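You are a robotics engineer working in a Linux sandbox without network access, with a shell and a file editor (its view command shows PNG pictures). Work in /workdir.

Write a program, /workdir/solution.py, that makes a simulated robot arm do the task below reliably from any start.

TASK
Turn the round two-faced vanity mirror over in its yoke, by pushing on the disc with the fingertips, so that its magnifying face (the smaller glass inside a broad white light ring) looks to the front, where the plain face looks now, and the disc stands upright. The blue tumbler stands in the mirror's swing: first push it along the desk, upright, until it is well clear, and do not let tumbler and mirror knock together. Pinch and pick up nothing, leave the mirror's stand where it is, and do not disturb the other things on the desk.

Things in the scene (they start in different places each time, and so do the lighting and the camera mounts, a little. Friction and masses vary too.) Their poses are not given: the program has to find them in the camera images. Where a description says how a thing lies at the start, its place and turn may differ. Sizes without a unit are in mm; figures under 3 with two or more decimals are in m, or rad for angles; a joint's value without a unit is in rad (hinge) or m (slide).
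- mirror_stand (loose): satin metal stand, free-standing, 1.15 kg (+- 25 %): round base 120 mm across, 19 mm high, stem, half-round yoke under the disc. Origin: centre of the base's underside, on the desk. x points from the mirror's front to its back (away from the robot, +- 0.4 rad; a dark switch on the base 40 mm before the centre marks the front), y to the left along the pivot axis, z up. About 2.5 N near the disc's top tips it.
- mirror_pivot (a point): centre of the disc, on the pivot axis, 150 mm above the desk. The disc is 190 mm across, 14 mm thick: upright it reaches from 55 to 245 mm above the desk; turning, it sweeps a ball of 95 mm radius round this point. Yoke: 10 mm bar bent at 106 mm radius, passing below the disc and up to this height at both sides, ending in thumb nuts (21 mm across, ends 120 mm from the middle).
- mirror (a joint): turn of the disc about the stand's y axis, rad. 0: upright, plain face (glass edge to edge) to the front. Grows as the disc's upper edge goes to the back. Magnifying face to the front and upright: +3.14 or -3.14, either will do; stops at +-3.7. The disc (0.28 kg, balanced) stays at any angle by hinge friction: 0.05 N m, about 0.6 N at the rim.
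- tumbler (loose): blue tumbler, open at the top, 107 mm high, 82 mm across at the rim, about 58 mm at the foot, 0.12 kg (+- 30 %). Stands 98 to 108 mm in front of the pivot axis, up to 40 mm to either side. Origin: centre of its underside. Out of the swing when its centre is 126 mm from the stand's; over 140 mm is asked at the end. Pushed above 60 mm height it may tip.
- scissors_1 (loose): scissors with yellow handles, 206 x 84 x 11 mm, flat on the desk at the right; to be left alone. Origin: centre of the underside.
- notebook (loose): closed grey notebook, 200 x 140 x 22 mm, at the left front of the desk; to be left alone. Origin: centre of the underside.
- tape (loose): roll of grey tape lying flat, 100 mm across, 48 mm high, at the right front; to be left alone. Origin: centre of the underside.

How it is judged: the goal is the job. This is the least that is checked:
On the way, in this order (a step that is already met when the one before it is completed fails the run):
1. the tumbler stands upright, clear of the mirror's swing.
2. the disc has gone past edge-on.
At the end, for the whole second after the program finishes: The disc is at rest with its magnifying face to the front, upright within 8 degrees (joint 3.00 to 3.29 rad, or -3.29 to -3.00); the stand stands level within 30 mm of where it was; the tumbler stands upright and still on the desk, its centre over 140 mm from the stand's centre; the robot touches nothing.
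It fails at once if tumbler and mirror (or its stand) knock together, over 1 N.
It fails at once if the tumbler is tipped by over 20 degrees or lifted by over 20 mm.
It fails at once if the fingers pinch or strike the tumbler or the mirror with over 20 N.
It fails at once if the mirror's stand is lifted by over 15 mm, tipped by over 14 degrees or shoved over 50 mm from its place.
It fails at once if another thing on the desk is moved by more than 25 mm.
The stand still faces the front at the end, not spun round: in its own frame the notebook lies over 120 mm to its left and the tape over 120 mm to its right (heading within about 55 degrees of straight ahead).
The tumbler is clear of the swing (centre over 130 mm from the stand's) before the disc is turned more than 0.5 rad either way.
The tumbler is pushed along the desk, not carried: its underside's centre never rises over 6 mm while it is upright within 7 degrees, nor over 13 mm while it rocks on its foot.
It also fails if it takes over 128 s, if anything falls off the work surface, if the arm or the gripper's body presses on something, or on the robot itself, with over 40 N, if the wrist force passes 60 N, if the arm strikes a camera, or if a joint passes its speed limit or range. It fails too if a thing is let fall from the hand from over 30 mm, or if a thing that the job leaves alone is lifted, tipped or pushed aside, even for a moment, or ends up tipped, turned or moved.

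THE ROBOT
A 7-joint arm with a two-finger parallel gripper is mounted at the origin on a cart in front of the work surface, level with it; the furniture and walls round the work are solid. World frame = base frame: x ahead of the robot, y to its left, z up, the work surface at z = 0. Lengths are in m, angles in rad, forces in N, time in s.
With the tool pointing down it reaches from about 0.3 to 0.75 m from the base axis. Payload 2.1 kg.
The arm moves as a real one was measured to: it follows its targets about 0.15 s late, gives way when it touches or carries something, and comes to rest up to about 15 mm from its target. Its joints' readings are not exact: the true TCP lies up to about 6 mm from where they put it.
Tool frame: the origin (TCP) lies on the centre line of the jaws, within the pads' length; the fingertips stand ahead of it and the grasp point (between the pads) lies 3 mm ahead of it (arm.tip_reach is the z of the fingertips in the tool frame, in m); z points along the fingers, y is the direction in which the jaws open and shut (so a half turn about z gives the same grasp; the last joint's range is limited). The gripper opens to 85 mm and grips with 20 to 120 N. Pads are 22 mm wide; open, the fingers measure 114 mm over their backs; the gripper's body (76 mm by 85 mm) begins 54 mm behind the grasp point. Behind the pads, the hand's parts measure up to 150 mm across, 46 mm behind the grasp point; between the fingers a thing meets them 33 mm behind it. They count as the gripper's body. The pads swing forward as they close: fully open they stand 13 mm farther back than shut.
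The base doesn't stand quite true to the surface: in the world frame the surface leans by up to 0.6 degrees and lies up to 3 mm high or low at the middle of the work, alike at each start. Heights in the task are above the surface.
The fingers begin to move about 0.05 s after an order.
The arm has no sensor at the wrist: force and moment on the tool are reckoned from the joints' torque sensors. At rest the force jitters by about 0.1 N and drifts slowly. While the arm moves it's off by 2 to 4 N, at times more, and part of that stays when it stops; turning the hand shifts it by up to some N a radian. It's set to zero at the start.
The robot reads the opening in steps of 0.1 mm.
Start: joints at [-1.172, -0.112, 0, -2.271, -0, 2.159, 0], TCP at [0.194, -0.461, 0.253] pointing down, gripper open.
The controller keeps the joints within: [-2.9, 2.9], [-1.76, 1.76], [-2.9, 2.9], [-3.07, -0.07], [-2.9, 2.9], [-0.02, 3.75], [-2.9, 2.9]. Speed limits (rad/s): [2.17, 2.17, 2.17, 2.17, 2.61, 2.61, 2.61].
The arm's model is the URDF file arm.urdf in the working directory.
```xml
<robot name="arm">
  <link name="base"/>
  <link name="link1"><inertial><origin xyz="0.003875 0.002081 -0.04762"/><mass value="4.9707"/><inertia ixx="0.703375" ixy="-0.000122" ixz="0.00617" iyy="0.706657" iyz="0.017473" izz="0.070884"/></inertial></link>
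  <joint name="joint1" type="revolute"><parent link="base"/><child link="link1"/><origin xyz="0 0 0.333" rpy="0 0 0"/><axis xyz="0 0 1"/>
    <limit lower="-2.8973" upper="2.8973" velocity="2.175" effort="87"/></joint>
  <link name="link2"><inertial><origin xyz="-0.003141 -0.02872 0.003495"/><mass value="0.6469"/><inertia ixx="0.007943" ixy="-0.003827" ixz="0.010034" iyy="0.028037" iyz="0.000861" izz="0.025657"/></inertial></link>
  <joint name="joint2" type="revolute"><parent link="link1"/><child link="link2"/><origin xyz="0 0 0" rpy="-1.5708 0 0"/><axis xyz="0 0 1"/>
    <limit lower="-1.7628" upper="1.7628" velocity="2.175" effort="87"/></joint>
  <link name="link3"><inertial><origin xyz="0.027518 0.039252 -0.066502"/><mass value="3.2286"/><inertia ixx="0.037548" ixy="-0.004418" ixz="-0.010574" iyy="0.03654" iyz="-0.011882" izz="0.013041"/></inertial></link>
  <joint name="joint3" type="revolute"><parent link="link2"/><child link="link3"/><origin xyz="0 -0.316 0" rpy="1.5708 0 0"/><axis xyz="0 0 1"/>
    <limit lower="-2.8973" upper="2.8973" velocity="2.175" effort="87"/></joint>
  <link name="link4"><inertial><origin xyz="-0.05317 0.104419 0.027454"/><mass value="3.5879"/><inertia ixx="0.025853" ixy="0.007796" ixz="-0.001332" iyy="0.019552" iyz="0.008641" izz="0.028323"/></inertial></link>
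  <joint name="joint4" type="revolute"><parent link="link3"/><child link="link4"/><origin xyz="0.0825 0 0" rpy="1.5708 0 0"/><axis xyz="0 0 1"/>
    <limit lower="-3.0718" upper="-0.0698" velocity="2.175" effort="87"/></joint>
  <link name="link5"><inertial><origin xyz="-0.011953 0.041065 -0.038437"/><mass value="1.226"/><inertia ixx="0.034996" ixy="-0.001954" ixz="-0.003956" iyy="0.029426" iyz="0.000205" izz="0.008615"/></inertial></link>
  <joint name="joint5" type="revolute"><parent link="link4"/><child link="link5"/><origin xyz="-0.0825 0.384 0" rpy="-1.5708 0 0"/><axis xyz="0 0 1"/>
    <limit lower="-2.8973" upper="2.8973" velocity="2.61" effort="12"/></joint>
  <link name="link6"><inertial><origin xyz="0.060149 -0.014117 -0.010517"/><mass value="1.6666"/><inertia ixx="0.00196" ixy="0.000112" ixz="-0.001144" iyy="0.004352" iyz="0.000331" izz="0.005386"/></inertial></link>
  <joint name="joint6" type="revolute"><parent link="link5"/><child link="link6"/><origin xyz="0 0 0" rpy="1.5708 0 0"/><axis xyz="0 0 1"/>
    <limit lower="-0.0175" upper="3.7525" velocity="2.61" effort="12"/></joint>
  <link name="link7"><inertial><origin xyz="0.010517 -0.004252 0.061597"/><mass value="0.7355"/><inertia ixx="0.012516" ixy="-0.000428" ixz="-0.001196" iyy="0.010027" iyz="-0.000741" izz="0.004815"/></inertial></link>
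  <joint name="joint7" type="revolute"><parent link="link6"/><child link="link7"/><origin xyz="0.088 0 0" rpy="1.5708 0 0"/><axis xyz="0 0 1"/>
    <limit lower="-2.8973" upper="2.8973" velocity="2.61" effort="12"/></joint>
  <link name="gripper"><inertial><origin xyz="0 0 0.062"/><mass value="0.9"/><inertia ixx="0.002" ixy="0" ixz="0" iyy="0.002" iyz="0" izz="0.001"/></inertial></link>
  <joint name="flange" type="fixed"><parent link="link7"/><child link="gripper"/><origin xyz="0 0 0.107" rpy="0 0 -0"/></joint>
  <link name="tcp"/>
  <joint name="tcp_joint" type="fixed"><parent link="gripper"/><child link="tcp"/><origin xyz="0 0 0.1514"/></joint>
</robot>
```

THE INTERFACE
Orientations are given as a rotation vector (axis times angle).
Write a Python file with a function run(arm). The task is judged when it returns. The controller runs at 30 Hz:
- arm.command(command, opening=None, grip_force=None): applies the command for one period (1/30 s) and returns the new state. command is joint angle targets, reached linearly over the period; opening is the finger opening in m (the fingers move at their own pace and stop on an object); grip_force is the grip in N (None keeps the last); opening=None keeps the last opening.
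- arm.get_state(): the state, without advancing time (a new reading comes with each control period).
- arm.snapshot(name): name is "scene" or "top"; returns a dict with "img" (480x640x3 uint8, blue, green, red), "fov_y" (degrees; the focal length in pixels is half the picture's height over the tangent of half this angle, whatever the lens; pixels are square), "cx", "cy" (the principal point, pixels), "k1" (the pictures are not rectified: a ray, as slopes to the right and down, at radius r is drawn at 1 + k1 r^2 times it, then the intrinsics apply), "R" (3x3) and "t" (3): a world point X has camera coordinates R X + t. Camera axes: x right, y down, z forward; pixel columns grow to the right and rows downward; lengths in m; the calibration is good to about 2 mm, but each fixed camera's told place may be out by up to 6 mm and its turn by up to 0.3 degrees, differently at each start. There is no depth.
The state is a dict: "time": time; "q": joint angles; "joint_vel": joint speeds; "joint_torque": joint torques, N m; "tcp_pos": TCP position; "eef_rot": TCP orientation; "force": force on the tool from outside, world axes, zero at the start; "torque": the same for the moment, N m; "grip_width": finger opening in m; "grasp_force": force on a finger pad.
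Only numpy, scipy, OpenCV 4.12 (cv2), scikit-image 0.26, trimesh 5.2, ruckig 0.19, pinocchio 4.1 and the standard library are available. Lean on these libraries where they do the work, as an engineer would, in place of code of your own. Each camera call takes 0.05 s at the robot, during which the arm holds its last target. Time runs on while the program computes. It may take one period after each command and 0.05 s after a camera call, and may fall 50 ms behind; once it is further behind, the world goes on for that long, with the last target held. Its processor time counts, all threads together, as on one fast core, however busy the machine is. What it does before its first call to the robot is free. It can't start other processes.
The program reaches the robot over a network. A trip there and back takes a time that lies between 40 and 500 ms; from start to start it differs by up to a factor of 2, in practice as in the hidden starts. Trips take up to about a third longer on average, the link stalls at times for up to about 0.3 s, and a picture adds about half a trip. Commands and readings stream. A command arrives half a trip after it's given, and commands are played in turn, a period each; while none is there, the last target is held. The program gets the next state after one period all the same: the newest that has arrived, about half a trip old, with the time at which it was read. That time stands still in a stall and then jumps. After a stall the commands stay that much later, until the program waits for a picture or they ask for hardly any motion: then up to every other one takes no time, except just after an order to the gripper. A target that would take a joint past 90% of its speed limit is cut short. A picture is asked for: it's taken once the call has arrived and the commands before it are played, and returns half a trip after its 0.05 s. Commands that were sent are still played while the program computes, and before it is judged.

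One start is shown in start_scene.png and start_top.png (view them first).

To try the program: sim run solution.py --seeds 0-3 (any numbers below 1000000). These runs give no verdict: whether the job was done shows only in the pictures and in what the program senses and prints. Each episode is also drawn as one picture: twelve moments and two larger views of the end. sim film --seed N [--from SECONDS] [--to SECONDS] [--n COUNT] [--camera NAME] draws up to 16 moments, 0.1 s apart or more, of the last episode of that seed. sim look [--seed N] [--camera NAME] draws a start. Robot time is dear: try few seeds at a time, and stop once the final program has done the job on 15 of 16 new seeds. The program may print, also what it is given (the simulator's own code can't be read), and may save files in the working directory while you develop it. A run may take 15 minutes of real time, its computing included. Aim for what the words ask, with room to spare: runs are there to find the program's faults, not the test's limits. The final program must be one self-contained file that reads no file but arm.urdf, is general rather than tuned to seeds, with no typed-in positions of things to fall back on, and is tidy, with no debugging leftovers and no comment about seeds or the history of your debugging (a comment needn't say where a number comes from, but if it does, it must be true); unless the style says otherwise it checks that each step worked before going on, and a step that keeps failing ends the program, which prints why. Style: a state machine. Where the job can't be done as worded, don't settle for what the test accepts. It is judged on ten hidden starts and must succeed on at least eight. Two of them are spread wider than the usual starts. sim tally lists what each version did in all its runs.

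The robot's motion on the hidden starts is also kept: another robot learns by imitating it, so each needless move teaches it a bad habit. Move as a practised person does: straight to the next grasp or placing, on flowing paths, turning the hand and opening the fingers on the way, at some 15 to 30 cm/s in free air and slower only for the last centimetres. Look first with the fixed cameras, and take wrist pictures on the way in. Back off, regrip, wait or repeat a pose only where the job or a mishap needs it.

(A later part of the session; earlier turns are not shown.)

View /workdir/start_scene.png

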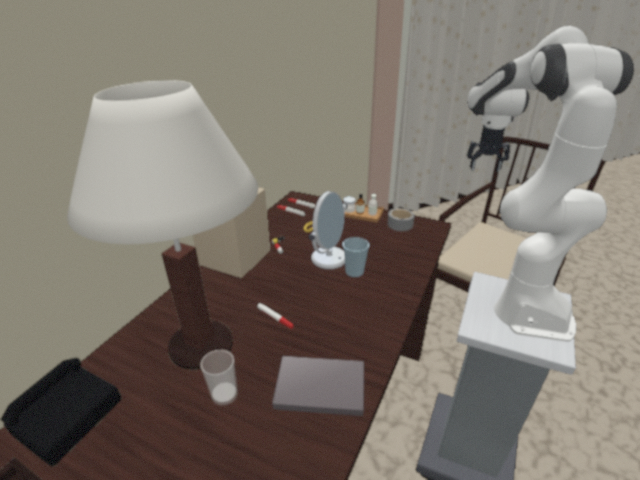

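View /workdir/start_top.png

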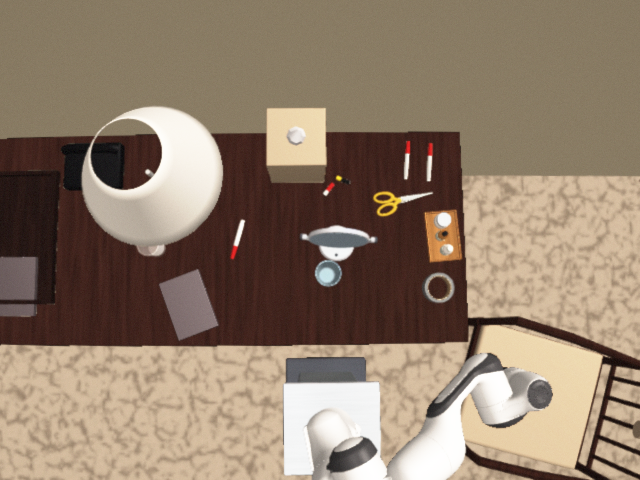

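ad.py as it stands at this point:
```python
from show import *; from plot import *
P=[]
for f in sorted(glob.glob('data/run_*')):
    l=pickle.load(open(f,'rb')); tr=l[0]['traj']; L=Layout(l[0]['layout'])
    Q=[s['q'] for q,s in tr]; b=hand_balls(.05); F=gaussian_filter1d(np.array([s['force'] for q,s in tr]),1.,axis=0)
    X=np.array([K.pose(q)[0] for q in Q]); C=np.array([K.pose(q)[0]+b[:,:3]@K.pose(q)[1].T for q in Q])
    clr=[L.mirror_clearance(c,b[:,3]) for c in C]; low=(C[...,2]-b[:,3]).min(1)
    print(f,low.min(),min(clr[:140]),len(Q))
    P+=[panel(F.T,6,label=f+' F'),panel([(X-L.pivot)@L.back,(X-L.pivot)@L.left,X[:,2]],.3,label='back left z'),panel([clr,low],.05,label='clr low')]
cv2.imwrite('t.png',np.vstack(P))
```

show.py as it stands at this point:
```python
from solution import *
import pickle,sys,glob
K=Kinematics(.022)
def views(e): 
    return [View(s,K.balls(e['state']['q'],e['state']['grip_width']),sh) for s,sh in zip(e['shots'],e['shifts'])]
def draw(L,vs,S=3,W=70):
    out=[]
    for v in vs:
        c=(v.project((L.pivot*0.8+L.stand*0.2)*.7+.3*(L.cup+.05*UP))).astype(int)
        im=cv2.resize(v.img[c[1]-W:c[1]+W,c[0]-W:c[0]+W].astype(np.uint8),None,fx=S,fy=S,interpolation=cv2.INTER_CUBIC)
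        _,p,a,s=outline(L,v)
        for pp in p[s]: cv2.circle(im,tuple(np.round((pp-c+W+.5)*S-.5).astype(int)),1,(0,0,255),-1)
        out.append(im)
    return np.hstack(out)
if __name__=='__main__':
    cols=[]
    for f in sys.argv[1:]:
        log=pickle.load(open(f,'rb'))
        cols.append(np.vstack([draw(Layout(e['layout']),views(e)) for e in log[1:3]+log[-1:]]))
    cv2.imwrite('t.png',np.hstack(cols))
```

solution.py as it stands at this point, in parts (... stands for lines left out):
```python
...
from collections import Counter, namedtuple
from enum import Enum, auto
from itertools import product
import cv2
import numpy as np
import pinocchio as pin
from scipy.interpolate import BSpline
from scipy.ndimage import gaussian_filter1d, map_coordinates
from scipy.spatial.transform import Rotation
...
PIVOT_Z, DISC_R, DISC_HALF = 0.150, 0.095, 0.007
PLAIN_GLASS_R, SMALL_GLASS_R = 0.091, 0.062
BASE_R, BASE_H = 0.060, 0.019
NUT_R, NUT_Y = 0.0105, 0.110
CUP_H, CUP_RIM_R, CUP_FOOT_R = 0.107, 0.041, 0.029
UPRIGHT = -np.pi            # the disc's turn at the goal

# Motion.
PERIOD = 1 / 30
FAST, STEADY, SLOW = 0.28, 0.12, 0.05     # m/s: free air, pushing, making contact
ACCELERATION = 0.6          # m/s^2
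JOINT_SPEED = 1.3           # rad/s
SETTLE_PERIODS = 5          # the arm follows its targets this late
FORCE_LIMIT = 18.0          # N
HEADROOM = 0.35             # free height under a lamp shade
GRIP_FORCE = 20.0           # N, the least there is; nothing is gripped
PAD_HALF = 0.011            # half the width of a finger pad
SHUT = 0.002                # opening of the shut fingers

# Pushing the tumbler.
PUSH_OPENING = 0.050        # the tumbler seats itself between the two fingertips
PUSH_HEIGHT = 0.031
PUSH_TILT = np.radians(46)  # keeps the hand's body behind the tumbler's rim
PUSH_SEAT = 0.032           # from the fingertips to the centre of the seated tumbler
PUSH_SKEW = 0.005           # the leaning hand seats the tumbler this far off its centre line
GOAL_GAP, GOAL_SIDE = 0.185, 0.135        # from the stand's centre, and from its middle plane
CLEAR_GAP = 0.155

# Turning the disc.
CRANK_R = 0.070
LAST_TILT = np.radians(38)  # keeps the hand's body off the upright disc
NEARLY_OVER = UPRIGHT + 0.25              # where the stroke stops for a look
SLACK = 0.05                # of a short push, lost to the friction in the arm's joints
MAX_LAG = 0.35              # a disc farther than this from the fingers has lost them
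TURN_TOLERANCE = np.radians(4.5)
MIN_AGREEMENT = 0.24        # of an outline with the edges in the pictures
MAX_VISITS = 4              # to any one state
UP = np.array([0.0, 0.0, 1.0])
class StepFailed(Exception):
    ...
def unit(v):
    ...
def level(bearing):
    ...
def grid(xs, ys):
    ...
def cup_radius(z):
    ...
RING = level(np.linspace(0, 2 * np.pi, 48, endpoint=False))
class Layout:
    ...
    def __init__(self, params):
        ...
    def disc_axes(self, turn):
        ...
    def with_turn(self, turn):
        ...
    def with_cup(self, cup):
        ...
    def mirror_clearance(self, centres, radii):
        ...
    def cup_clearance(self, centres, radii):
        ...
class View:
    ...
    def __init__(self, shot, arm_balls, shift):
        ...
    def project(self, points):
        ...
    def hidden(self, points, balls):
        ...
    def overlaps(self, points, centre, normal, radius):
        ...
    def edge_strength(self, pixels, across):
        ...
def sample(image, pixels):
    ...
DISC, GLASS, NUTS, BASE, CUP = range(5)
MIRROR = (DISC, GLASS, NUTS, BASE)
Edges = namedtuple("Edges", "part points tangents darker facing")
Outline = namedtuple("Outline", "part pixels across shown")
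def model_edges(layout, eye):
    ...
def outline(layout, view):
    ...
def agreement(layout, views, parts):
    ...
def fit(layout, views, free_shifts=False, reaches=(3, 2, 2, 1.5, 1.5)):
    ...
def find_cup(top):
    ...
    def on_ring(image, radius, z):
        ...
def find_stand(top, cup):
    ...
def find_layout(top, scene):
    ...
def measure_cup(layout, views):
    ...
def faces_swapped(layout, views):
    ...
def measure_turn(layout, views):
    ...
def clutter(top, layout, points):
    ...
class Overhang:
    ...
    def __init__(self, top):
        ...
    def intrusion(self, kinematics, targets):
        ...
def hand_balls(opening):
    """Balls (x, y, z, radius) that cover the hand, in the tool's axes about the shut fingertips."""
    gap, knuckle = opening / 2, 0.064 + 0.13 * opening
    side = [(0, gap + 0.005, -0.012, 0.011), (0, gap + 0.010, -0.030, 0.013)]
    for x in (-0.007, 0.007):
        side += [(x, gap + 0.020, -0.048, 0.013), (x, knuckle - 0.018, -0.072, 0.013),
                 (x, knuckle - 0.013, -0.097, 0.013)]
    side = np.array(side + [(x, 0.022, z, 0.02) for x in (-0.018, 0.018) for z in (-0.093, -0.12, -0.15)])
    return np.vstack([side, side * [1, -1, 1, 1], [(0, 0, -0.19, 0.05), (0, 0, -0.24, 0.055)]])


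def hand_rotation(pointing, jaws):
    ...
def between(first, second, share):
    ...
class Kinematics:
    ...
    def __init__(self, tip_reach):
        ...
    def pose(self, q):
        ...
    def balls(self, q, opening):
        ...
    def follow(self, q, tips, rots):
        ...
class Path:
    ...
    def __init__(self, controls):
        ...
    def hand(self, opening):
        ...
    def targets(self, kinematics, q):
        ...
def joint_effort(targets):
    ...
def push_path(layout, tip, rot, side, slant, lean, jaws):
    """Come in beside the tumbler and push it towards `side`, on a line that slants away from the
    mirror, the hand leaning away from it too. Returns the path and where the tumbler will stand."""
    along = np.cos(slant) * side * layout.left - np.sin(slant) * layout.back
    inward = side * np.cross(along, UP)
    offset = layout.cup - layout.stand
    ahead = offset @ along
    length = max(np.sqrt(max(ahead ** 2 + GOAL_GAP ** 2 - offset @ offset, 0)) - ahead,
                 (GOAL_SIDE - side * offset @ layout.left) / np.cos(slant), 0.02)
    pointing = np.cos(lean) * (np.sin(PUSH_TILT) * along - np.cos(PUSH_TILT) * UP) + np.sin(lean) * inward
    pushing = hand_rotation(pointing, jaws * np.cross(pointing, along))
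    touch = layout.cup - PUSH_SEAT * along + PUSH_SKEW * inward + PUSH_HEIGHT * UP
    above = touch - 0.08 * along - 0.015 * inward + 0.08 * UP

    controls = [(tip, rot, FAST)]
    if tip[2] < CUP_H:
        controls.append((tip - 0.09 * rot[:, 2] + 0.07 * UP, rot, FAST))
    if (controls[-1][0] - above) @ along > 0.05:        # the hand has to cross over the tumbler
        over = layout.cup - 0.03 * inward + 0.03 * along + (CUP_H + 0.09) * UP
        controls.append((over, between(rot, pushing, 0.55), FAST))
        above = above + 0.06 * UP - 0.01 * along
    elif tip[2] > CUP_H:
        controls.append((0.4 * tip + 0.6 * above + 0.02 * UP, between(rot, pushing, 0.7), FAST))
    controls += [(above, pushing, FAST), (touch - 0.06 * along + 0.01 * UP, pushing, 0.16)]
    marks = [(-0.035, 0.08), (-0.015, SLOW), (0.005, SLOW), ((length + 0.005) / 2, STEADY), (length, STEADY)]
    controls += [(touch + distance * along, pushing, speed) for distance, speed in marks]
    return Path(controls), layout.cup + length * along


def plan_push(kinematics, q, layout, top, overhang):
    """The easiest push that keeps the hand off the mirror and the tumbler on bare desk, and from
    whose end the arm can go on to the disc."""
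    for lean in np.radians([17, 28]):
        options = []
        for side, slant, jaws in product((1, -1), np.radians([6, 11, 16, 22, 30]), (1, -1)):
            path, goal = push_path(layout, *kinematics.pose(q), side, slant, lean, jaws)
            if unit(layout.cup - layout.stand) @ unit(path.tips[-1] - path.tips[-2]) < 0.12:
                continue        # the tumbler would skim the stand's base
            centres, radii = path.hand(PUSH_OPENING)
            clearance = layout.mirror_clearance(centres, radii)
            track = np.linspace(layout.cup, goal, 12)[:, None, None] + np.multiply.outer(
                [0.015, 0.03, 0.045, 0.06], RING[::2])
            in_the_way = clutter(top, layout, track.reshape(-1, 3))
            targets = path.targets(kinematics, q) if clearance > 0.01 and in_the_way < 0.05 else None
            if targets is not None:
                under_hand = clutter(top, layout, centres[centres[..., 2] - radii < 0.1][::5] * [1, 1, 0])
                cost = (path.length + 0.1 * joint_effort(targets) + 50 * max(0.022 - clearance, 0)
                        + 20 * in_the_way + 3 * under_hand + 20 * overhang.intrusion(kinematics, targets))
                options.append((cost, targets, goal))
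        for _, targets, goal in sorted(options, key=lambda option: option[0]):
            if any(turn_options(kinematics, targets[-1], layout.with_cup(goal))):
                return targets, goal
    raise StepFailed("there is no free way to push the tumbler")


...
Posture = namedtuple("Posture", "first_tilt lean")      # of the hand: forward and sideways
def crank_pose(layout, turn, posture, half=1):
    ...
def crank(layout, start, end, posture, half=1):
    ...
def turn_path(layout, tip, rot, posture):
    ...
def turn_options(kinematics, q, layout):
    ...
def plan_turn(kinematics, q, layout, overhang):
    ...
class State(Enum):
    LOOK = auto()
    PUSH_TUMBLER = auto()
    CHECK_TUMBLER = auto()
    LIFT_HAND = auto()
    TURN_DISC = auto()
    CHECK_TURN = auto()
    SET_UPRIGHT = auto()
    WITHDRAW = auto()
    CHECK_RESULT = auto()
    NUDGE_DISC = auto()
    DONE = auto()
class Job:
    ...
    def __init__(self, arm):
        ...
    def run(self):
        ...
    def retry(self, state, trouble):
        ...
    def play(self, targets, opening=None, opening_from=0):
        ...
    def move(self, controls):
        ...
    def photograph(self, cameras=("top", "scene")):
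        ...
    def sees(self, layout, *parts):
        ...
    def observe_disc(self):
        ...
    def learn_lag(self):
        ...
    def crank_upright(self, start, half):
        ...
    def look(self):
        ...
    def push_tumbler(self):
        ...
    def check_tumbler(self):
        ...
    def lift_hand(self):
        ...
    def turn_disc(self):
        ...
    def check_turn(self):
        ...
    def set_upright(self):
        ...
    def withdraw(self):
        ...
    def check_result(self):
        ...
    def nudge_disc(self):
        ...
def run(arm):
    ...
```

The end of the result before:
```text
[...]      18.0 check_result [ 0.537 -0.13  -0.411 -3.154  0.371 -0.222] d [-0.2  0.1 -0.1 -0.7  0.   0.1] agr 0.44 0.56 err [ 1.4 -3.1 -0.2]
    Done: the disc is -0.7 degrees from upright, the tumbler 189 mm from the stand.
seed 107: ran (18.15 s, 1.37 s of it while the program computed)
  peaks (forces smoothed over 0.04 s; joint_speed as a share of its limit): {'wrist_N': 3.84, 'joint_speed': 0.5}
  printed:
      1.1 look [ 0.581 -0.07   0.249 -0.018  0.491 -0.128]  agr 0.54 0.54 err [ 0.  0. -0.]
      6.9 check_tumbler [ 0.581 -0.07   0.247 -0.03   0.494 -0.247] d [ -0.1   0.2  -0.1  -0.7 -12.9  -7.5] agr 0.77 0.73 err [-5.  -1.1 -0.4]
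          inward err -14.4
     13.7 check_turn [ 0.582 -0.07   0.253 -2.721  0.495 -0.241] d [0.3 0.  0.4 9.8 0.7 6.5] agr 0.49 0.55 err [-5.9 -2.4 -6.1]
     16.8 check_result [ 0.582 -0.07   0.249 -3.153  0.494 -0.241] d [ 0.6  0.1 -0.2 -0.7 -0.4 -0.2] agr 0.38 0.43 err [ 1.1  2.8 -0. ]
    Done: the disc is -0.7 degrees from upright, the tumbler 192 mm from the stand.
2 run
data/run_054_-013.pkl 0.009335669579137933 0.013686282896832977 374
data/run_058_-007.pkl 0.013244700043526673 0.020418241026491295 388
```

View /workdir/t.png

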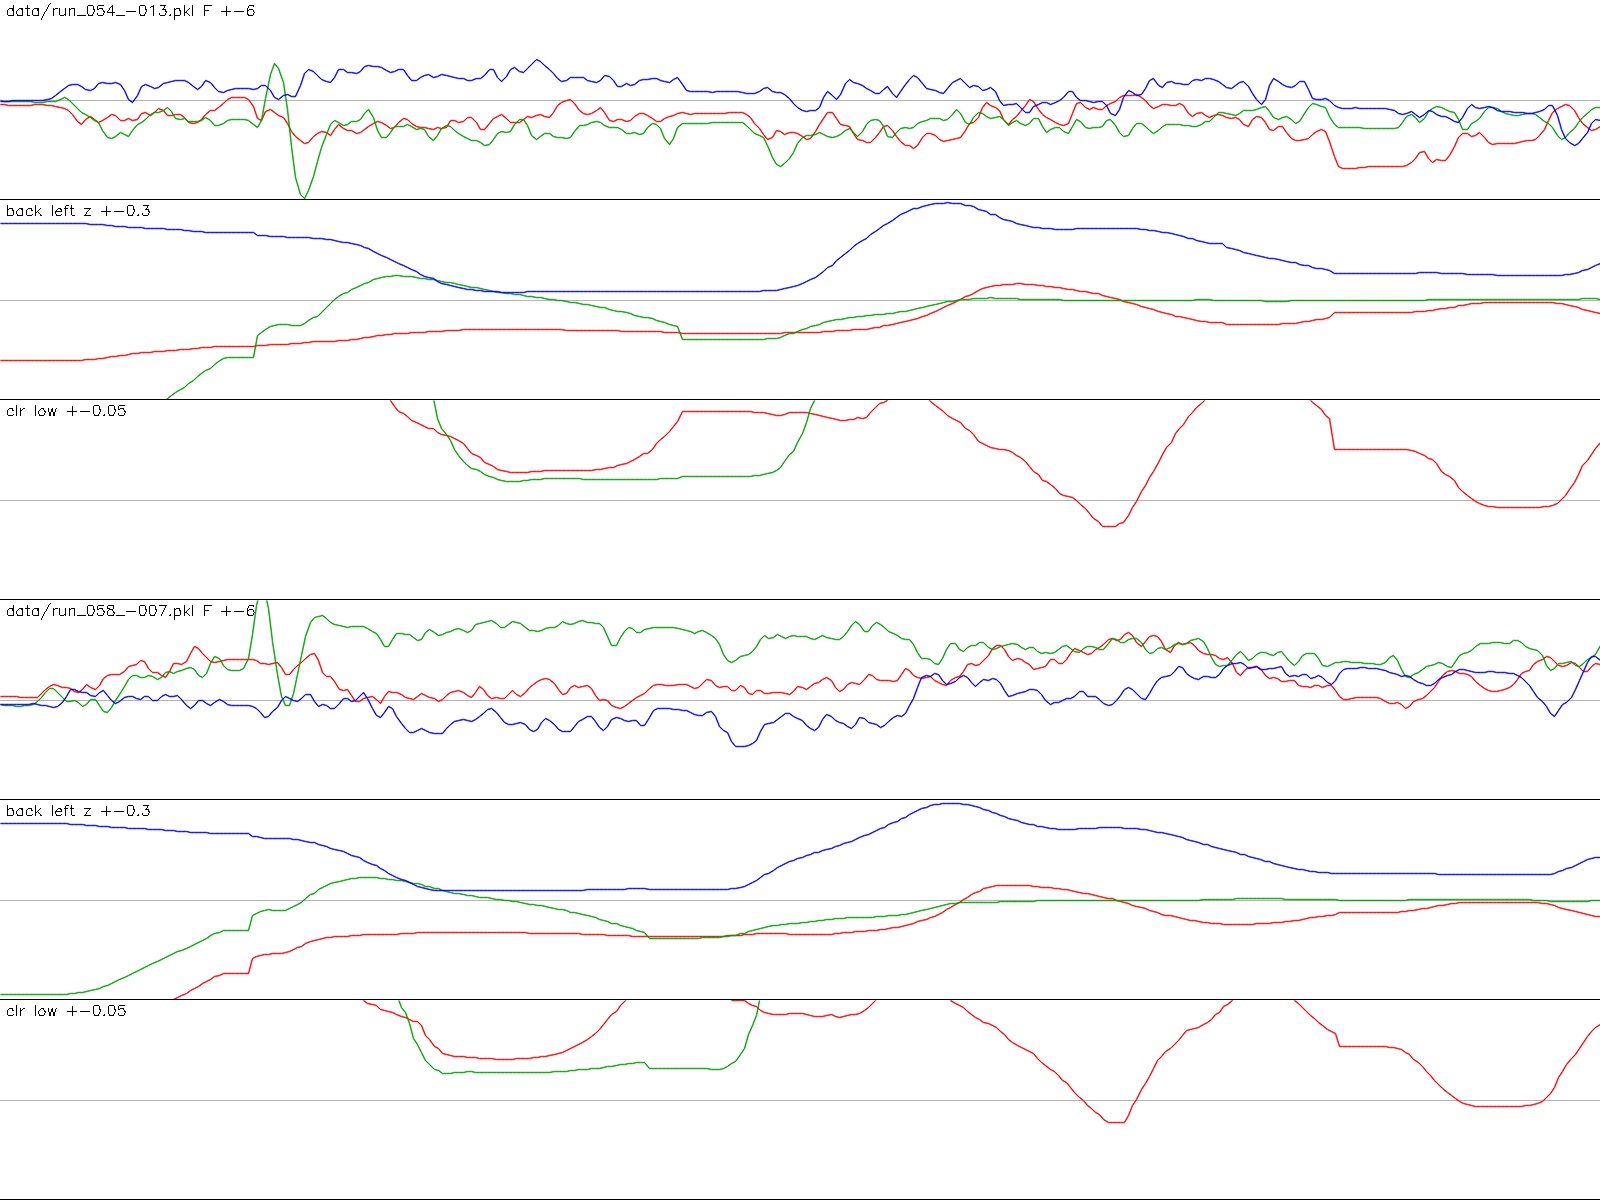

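```bash
cd /workdir; sim film --seed 107 --from 4.6 --to 6.1 --n 4 --camera top; sim film --seed 107 --from 6.4 --to 8.2 --n 4 --camera top;  sim film --seed 107 --from 4.6 --to 6.1 --n 4 --camera scene; sim film --seed 107 --from 6.4 --to 8.2 --n 4 --camera scene; python -c "
import cv2,numpy as np,glob,os
fs=sorted(glob.glob('pics/part_*_107.png'),key=os.path.getmtime)
R=[]
for n,f in enumerate(fs):
    a=cv2.imread(f);h,w=450,600
    y,x=(215,325) if n<2 else (175,295)
    R.append(np.hstack([cv2.resize(a[i*h:(i+1)*h,j*w:(j+1)*w][y:y+80,x:x+80],None,fx=5,fy=5,interpolation=cv2.INTER_CUBIC) for i in range(2) for j in range(2)]))
cv2.imwrite('t.png',np.vstack(R))"
```

View /workdir/t.png

```text
picture: /workdir/pics/part_3_107.png
picture: /workdir/pics/part_4_107.png
picture: /workdir/pics/part_5_107.png
picture: /workdir/pics/part_6_107.png
```

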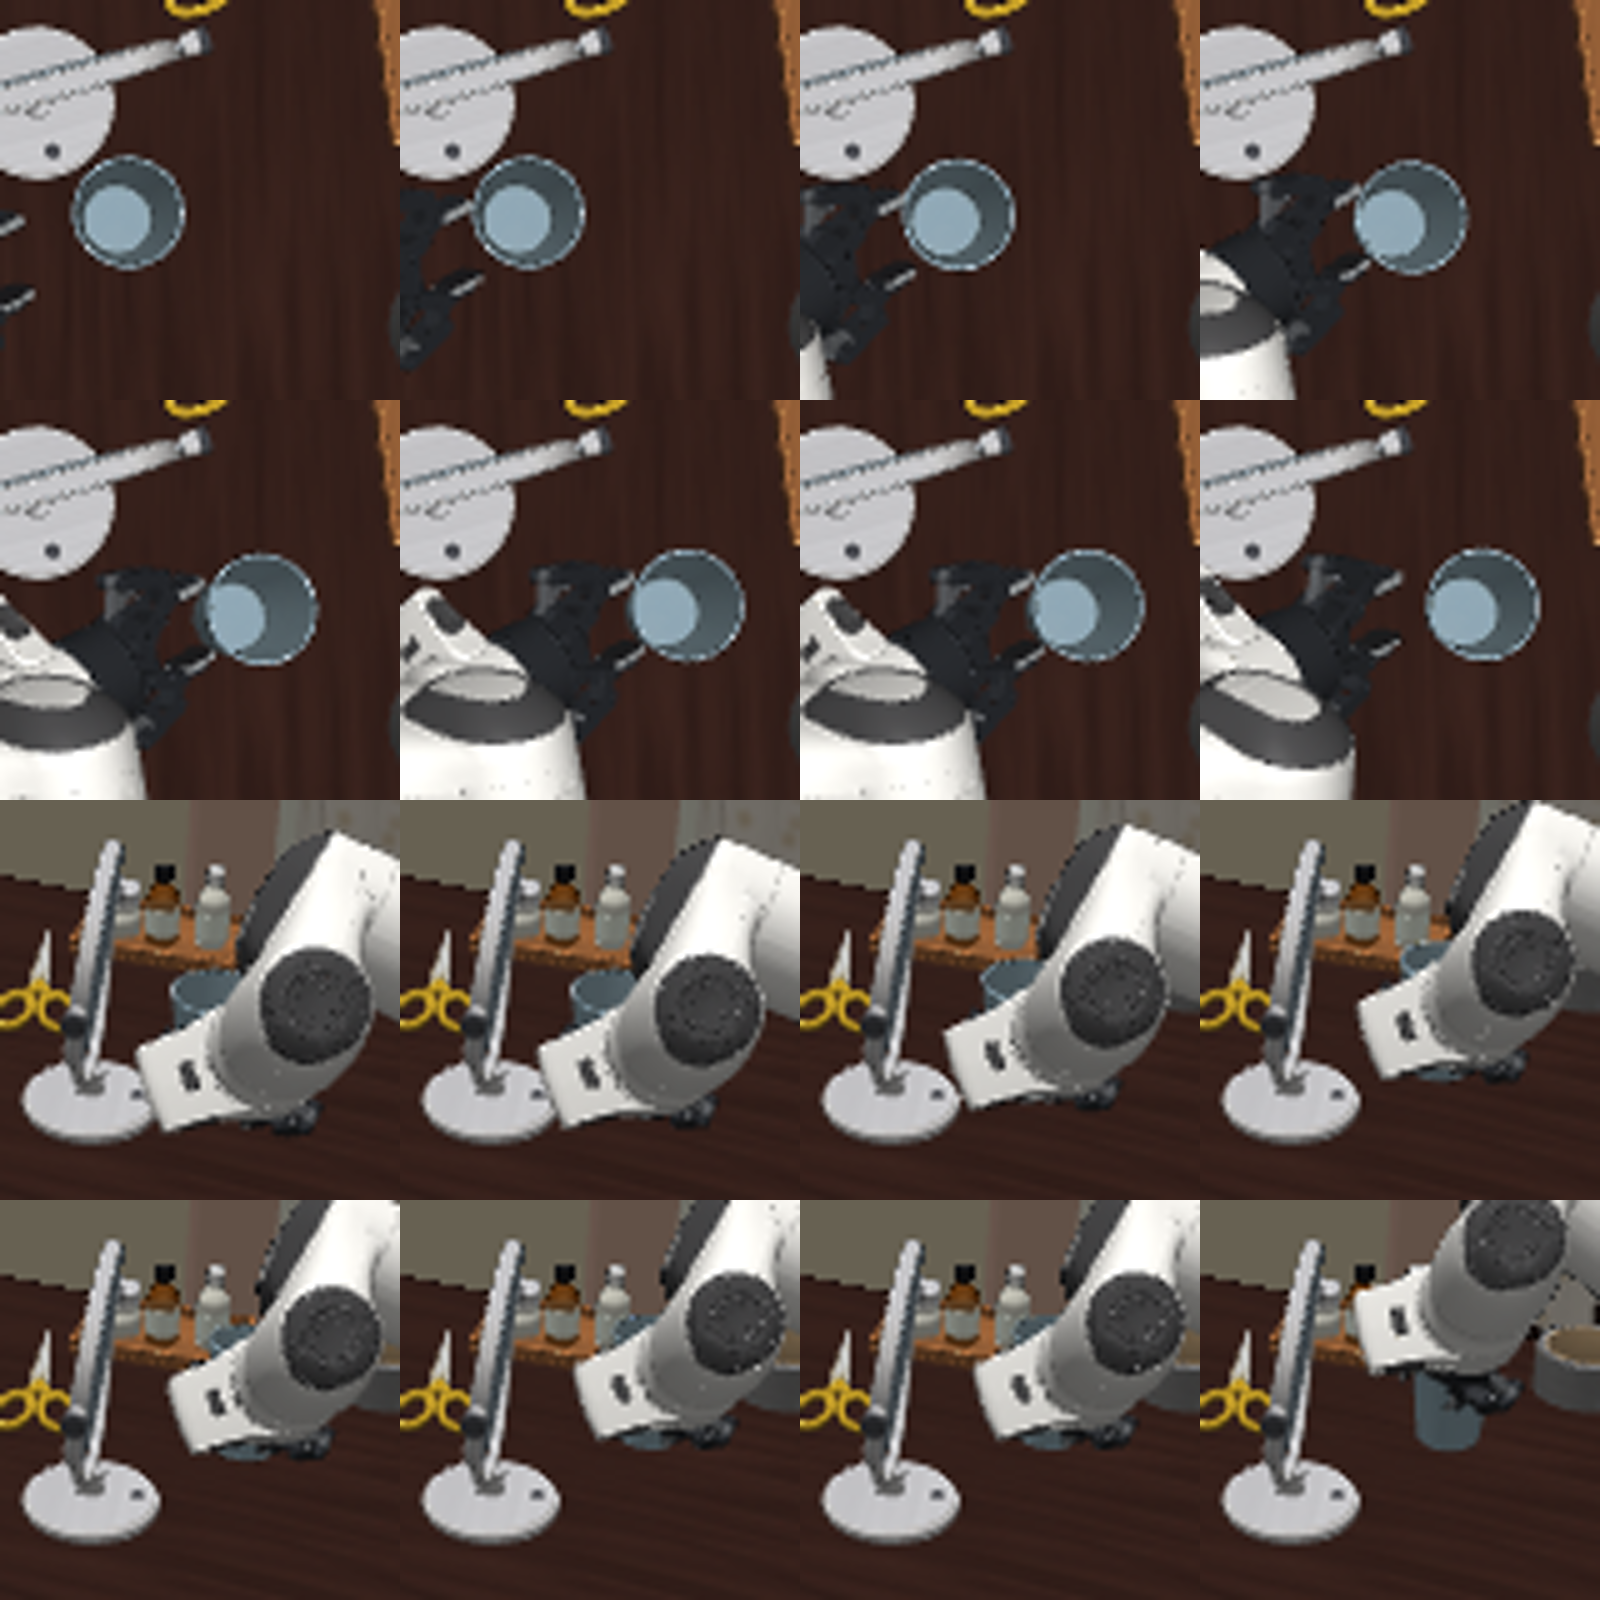

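```bash
cd /workdir; python - <<'E'
s=open('solution.py').read()
def rep(a,b):
    global s
    assert s.count(a)==1,a
    s=s.replace(a,b)
rep("PUSH_HEIGHT = 0.031\n","PUSH_HEIGHT = 0.034\nPUSH_SINK = 0.005           # fingers that sink as they push keep the tumbler's heel on the desk\nPUSH_SPEED = 0.09\n")
rep('''    marks = [(-0.035, 0.08), (-0.015, SLOW), (0.005, SLOW), ((length + 0.005) / 2, STEADY), (length, STEADY)]
    controls += [(touch + distance * along, pushing, speed) for distance, speed in marks]
''','''    marks = [(-0.035, 0.08), (-0.015, SLOW), (0.005, SLOW), (length / 2, PUSH_SPEED), (length, PUSH_SPEED)]
    controls += [(touch + distance * along - PUSH_SINK * max(distance / length, 0) * UP, pushing, speed)
                 for distance, speed in marks]
''')
rep("m/s: free air, pushing, making contact","m/s: free air, turning the disc, making contact")
open('solution.py','w').write(s)
E
cat solution.py wrap.py > dev.py; rm data/run_*; sim run dev.py --seeds 107,106,4,15 | grep -v drawn; python ad.py;  sim film --seed 107 --from 5.6 --to 7.1 --n 4 --camera top
```

View /workdir/t.png

```text
seed 107: ran (18.39 s, 1.32 s of it while the program computed)
  peaks (forces smoothed over 0.04 s; joint_speed as a share of its limit): {'wrist_N': 3.8, 'joint_speed': 0.5}
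  printed:
      0.9 look [ 0.581 -0.07   0.249 -0.018  0.491 -0.128]  agr 0.54 0.54 err [ 0.  0. -0.]
      7.0 check_tumbler [ 0.581 -0.07   0.247 -0.031  0.494 -0.243] d [ -0.1   0.1  -0.1  -0.8 -13.   -3.7] agr 0.77 0.70 err [-4.9 -1.1  0.4]
          inward err -13.5
     13.9 check_turn [ 0.582 -0.07   0.252 -2.723  0.494 -0.242] d [ 0.3  0.1  0.3  9.7 -0.1  1.2] agr 0.50 0.54 err [-5.9 -2.4 -6.1]
     17.0 check_result [ 0.582 -0.07   0.251 -3.153  0.494 -0.242] d [ 0.7 -0.  -0.1 -0.7 -0.1 -0.2] agr 0.37 0.45 err [0.9 2.8 0.2]
    Done: the disc is -0.7 degrees from upright, the tumbler 194 mm from the stand.
seed 106: ran (19.7 s, 1.62 s of it while the program computed)
  peaks (forces smoothed over 0.04 s; joint_speed as a share of its limit): {'wrist_N': 4.36, 'joint_speed': 0.5}
  printed:
      1.5 look [ 0.536 -0.13  -0.414  0.002  0.435 -0.118]  agr 0.37 0.60 err [-0. -0. -0.]
      8.0 check_tumbler [ 0.536 -0.13  -0.412 -0.002  0.371 -0.222] d [ 0.2 -0.1  0.1 -0.3 -4.7 -0. ] agr 0.64 0.71 err [-0.  -0.6 -4. ]
          inward err -4.3
     14.8 check_turn [ 0.537 -0.13  -0.408 -2.746  0.371 -0.222] d [ 0.7 -0.1  0.2  8.3 -0.2  0.4] agr 0.50 0.60 err [-6.1  1.6 -5.5]
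     18.2 check_result [ 0.537 -0.13  -0.411 -3.147  0.371 -0.222] d [-0.5  0.2 -0.2 -0.3  0.1  0. ] agr 0.44 0.56 err [ 1.4 -3.1 -0.2]
    Done: the disc is -0.3 degrees from upright, the tumbler 189 mm from the stand.
seed 4: ran (19.21 s, 1.36 s of it while the program computed)
  peaks (forces smoothed over 0.04 s; joint_speed as a share of its limit): {'wrist_N': 2.8, 'joint_speed': 0.49}
  printed:
      1.1 look [ 0.632 -0.089 -0.486  0.242  0.536 -0.049]  agr 0.52 0.56 err [-0.  0. -0.]
      8.0 check_tumbler [ 0.632 -0.089 -0.487  0.242  0.454 -0.154] d [ 0.1 -0.  -0.1 -0.  -7.   7.3] agr 0.71 0.66 err [-0.1  0.2 -4.1]
          inward err -9.6
     14.6 check_turn [ 0.632 -0.089 -0.487 -2.717  0.453 -0.154] d [-0.1 -0.   0.  10.  -0.9 -0.6] agr 0.54 0.47 err [-5.7  1.  -5.1]
     17.8 check_result [ 0.631 -0.089 -0.484 -3.163  0.453 -0.154] d [-0.1 -0.1  0.1 -1.2 -0.   0.3] agr 0.48 0.46 err [ 2.8 -0.1 -0.6]
    Done: the disc is -1.2 degrees from upright, the tumbler 190 mm from the stand.
seed 15: ran (20.0 s, 1.51 s of it while the program computed)
  peaks (forces smoothed over 0.04 s; joint_speed as a share of its limit): {'wrist_N': 1.73, 'joint_speed': 0.45}
  printed:
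      1.5 look [ 0.674  0.067 -0.018  0.038  0.572  0.042]  agr 0.49 0.55 err [-0. -0.  0.]
      8.3 check_tumbler [ 0.675  0.068 -0.017  0.04   0.552 -0.071] d [ 0.1  0.4  0.1  0.1 -5.2  4.1] agr 0.68 0.61 err [ 1.  -0.3 -4.9]
          inward err -5.2
     15.0 check_turn [ 0.675  0.067 -0.016 -2.736  0.552 -0.071] d [ 0.  -0.7  0.   8.9 -0.4  0.8] agr 0.53 0.57 err [-5.3 -0.6 -5.7]
     18.6 check_result [ 0.674  0.068 -0.017 -3.133  0.552 -0.07 ] d [-0.8  0.3 -0.   0.5  0.   0.5] agr 0.46 0.56 err [ 3.1  0.7 -1. ]
    Done: the disc is +0.5 degrees from upright, the tumbler 184 mm from the stand.
4 run
data/run_054_-013.pkl 0.010348095113711667 0.016578116688679184 382
data/run_058_-007.pkl 0.014089072416748786 0.023145778419022846 396
data/run_063_-009.pkl 0.010178415519376462 0.02066066033249327 408
data/run_067_+007.pkl 0.009131483794927012 0.017509691217962465 402
picture: /workdir/pics/part_7_107.png
```

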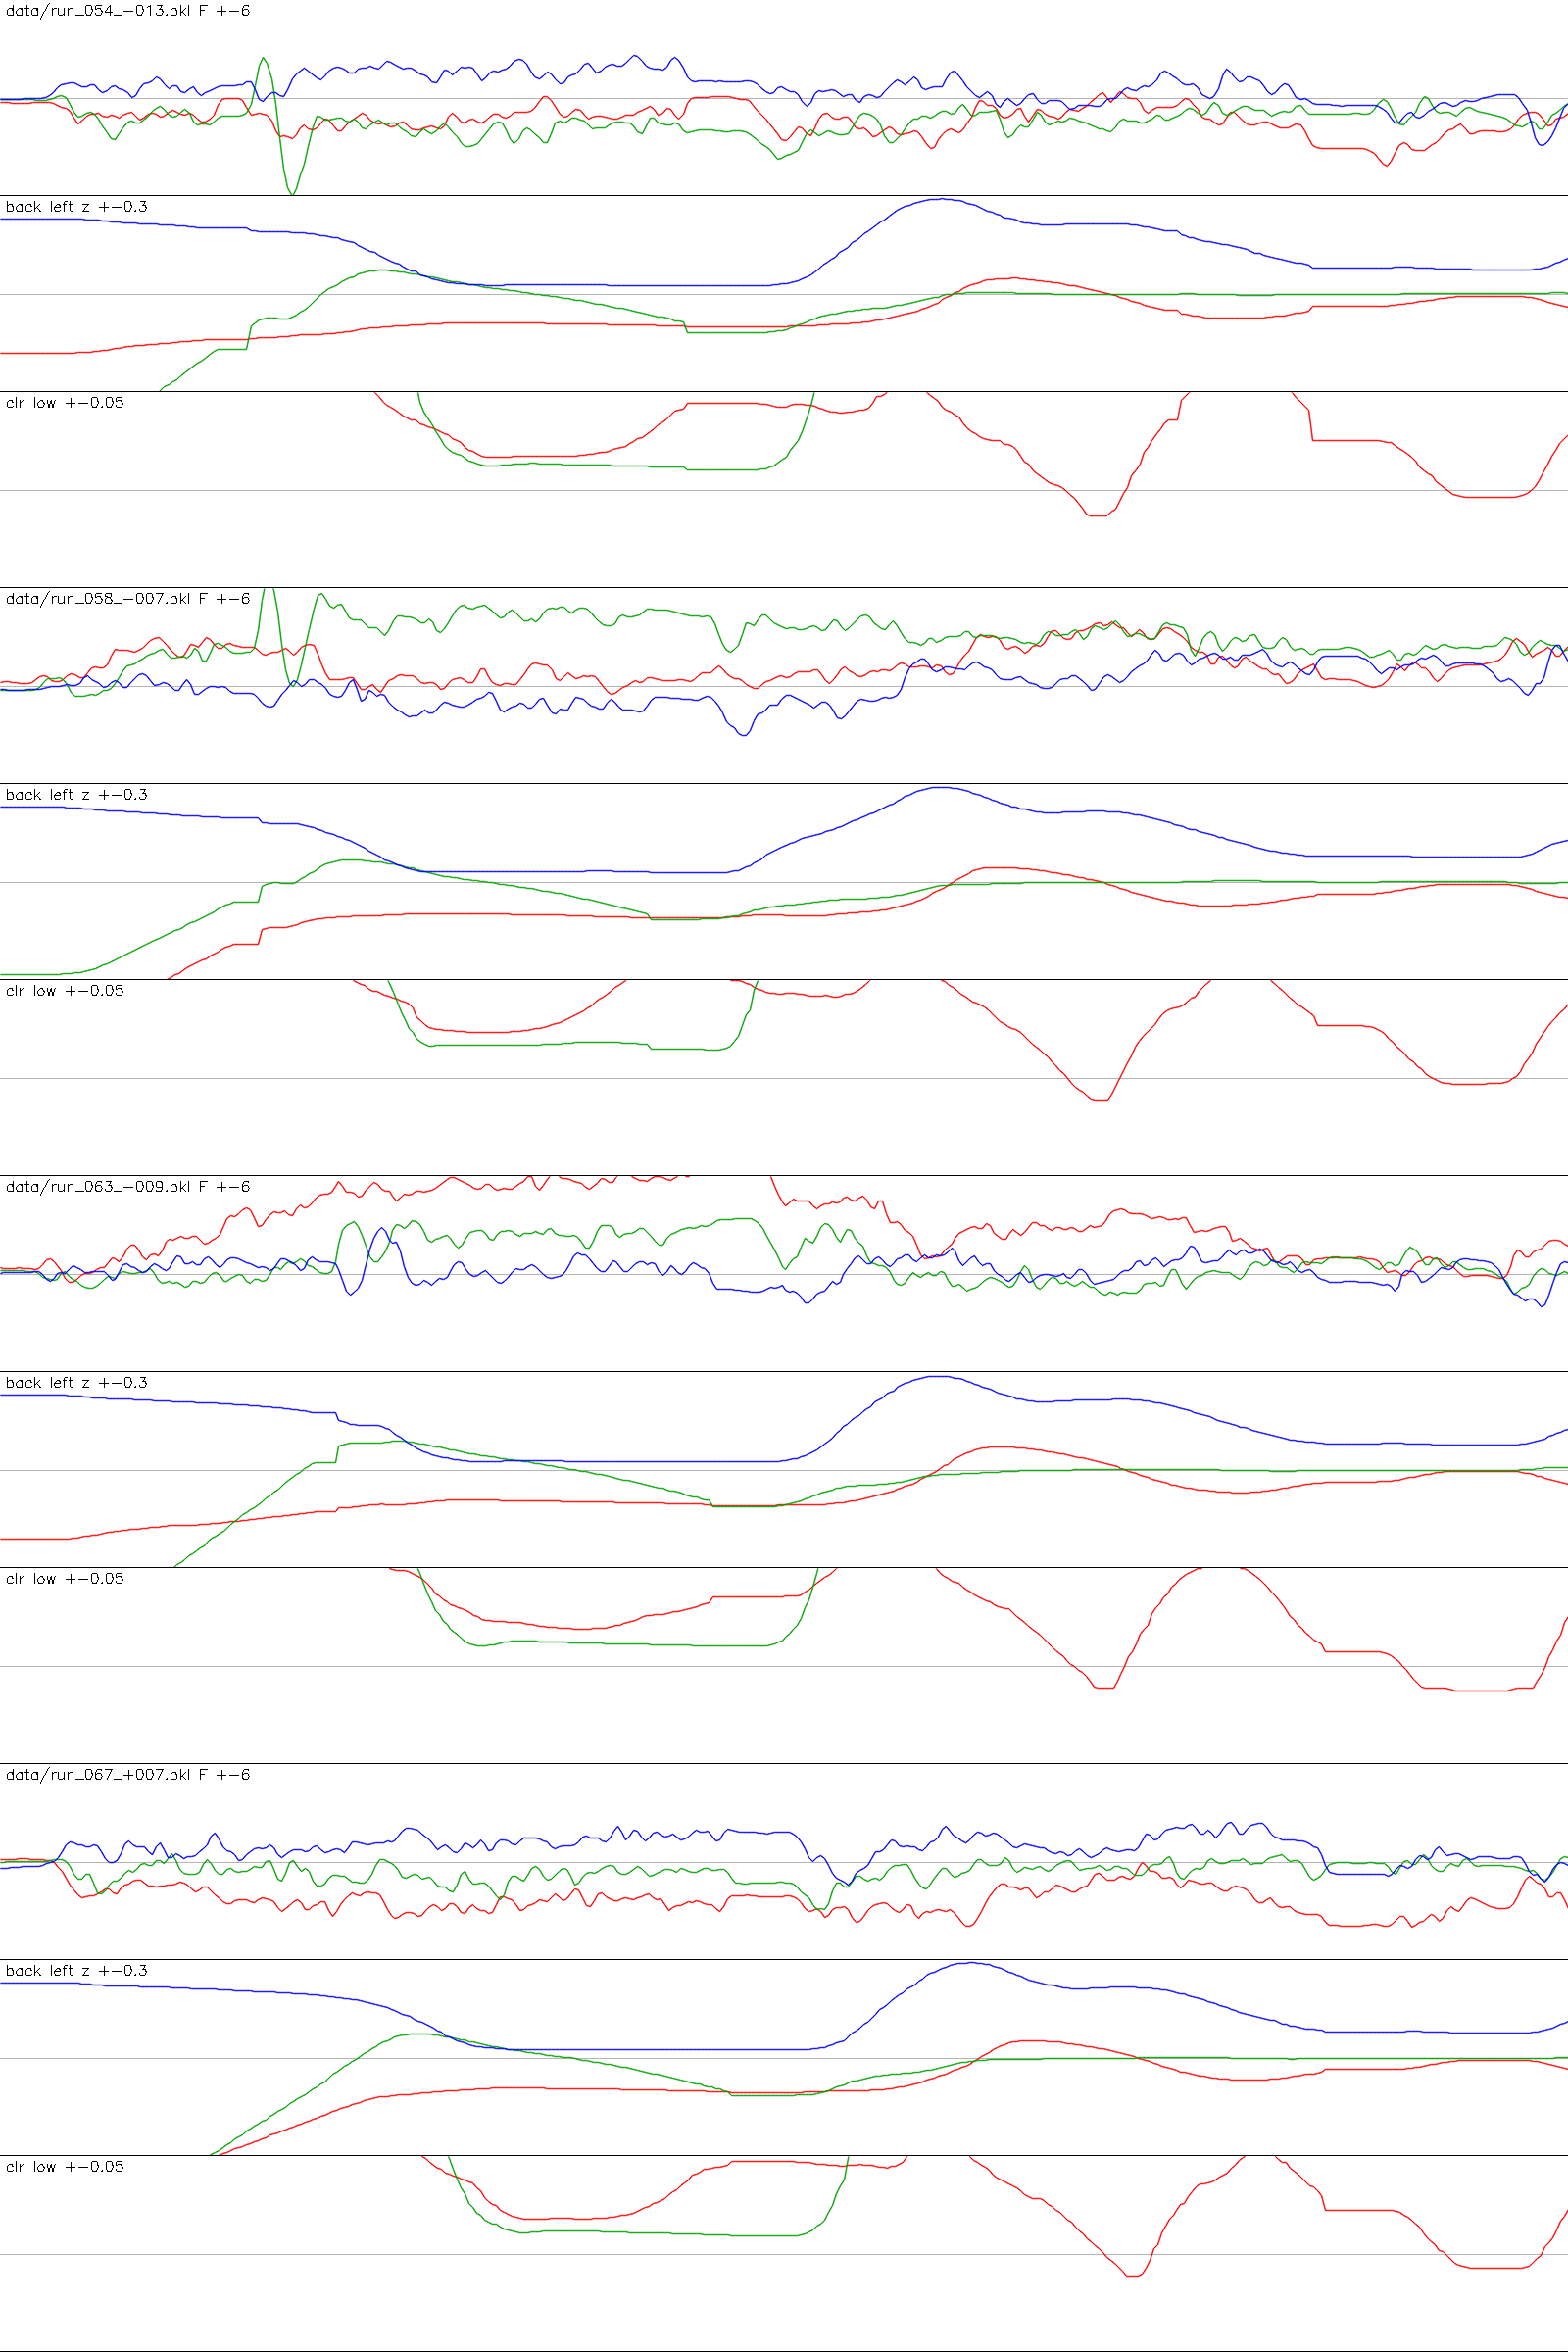

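```bash
cd /workdir; python - <<'E'
s=open('solution.py').read()
a="    return np.vstack([side, side * [1, -1, 1, 1], [(0, 0, -0.19, 0.05), (0, 0, -0.24, 0.055)]])"
assert a in s
s=s.replace(a,"""    wrist = [(0, 0, -0.19, 0.05), (0, 0, -0.24, 0.055), (0.056, 0.032, -0.2, 0.027), (0.032, 0.056, -0.2, 0.027)]
    return np.vstack([side, side * [1, -1, 1, 1], wrist])""").replace("that cover the hand, in the tool's axes about the shut fingertips","that cover hand and wrist, in the tool's axes about the shut fingertips").replace("radii < 0.1]","radii < 0.12]").replace("FORCE_LIMIT = 18.0","FORCE_LIMIT = 20.0")
open('solution.py','w').write(s)
E
python - <<'E'
from show import *
O=[]
for f in sorted(glob.glob('data/run_*'))[:3]:
  row=[]
  for e in pickle.load(open(f,'rb'))[2:4]:
    tip,rot=K.pose(e['state']['q']); b=hand_balls(.002); C=tip+b[:,:3]@rot.T
    for v in views(e):
        c=v.project(tip-.16*rot[:,2]).astype(int);W=65;S=3
        im=cv2.resize(v.img[c[1]-W:c[1]+W,c[0]-W:c[0]+W].astype(np.uint8),None,fx=S,fy=S,interpolation=cv2.INTER_CUBIC)
        for p,r in zip(C[-2:],b[-2:,3]):
            cv2.circle(im,tuple(np.round((v.project(p)-c+W+.5)*S).astype(int)),int(S*r*v.focal/np.linalg.norm(p-v.eye)),(0,200,0),1)
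        row.append(im)
  O.append(np.hstack(row))
cv2.imwrite('t.png',np.vstack(O))
E
```

View /workdir/t.png

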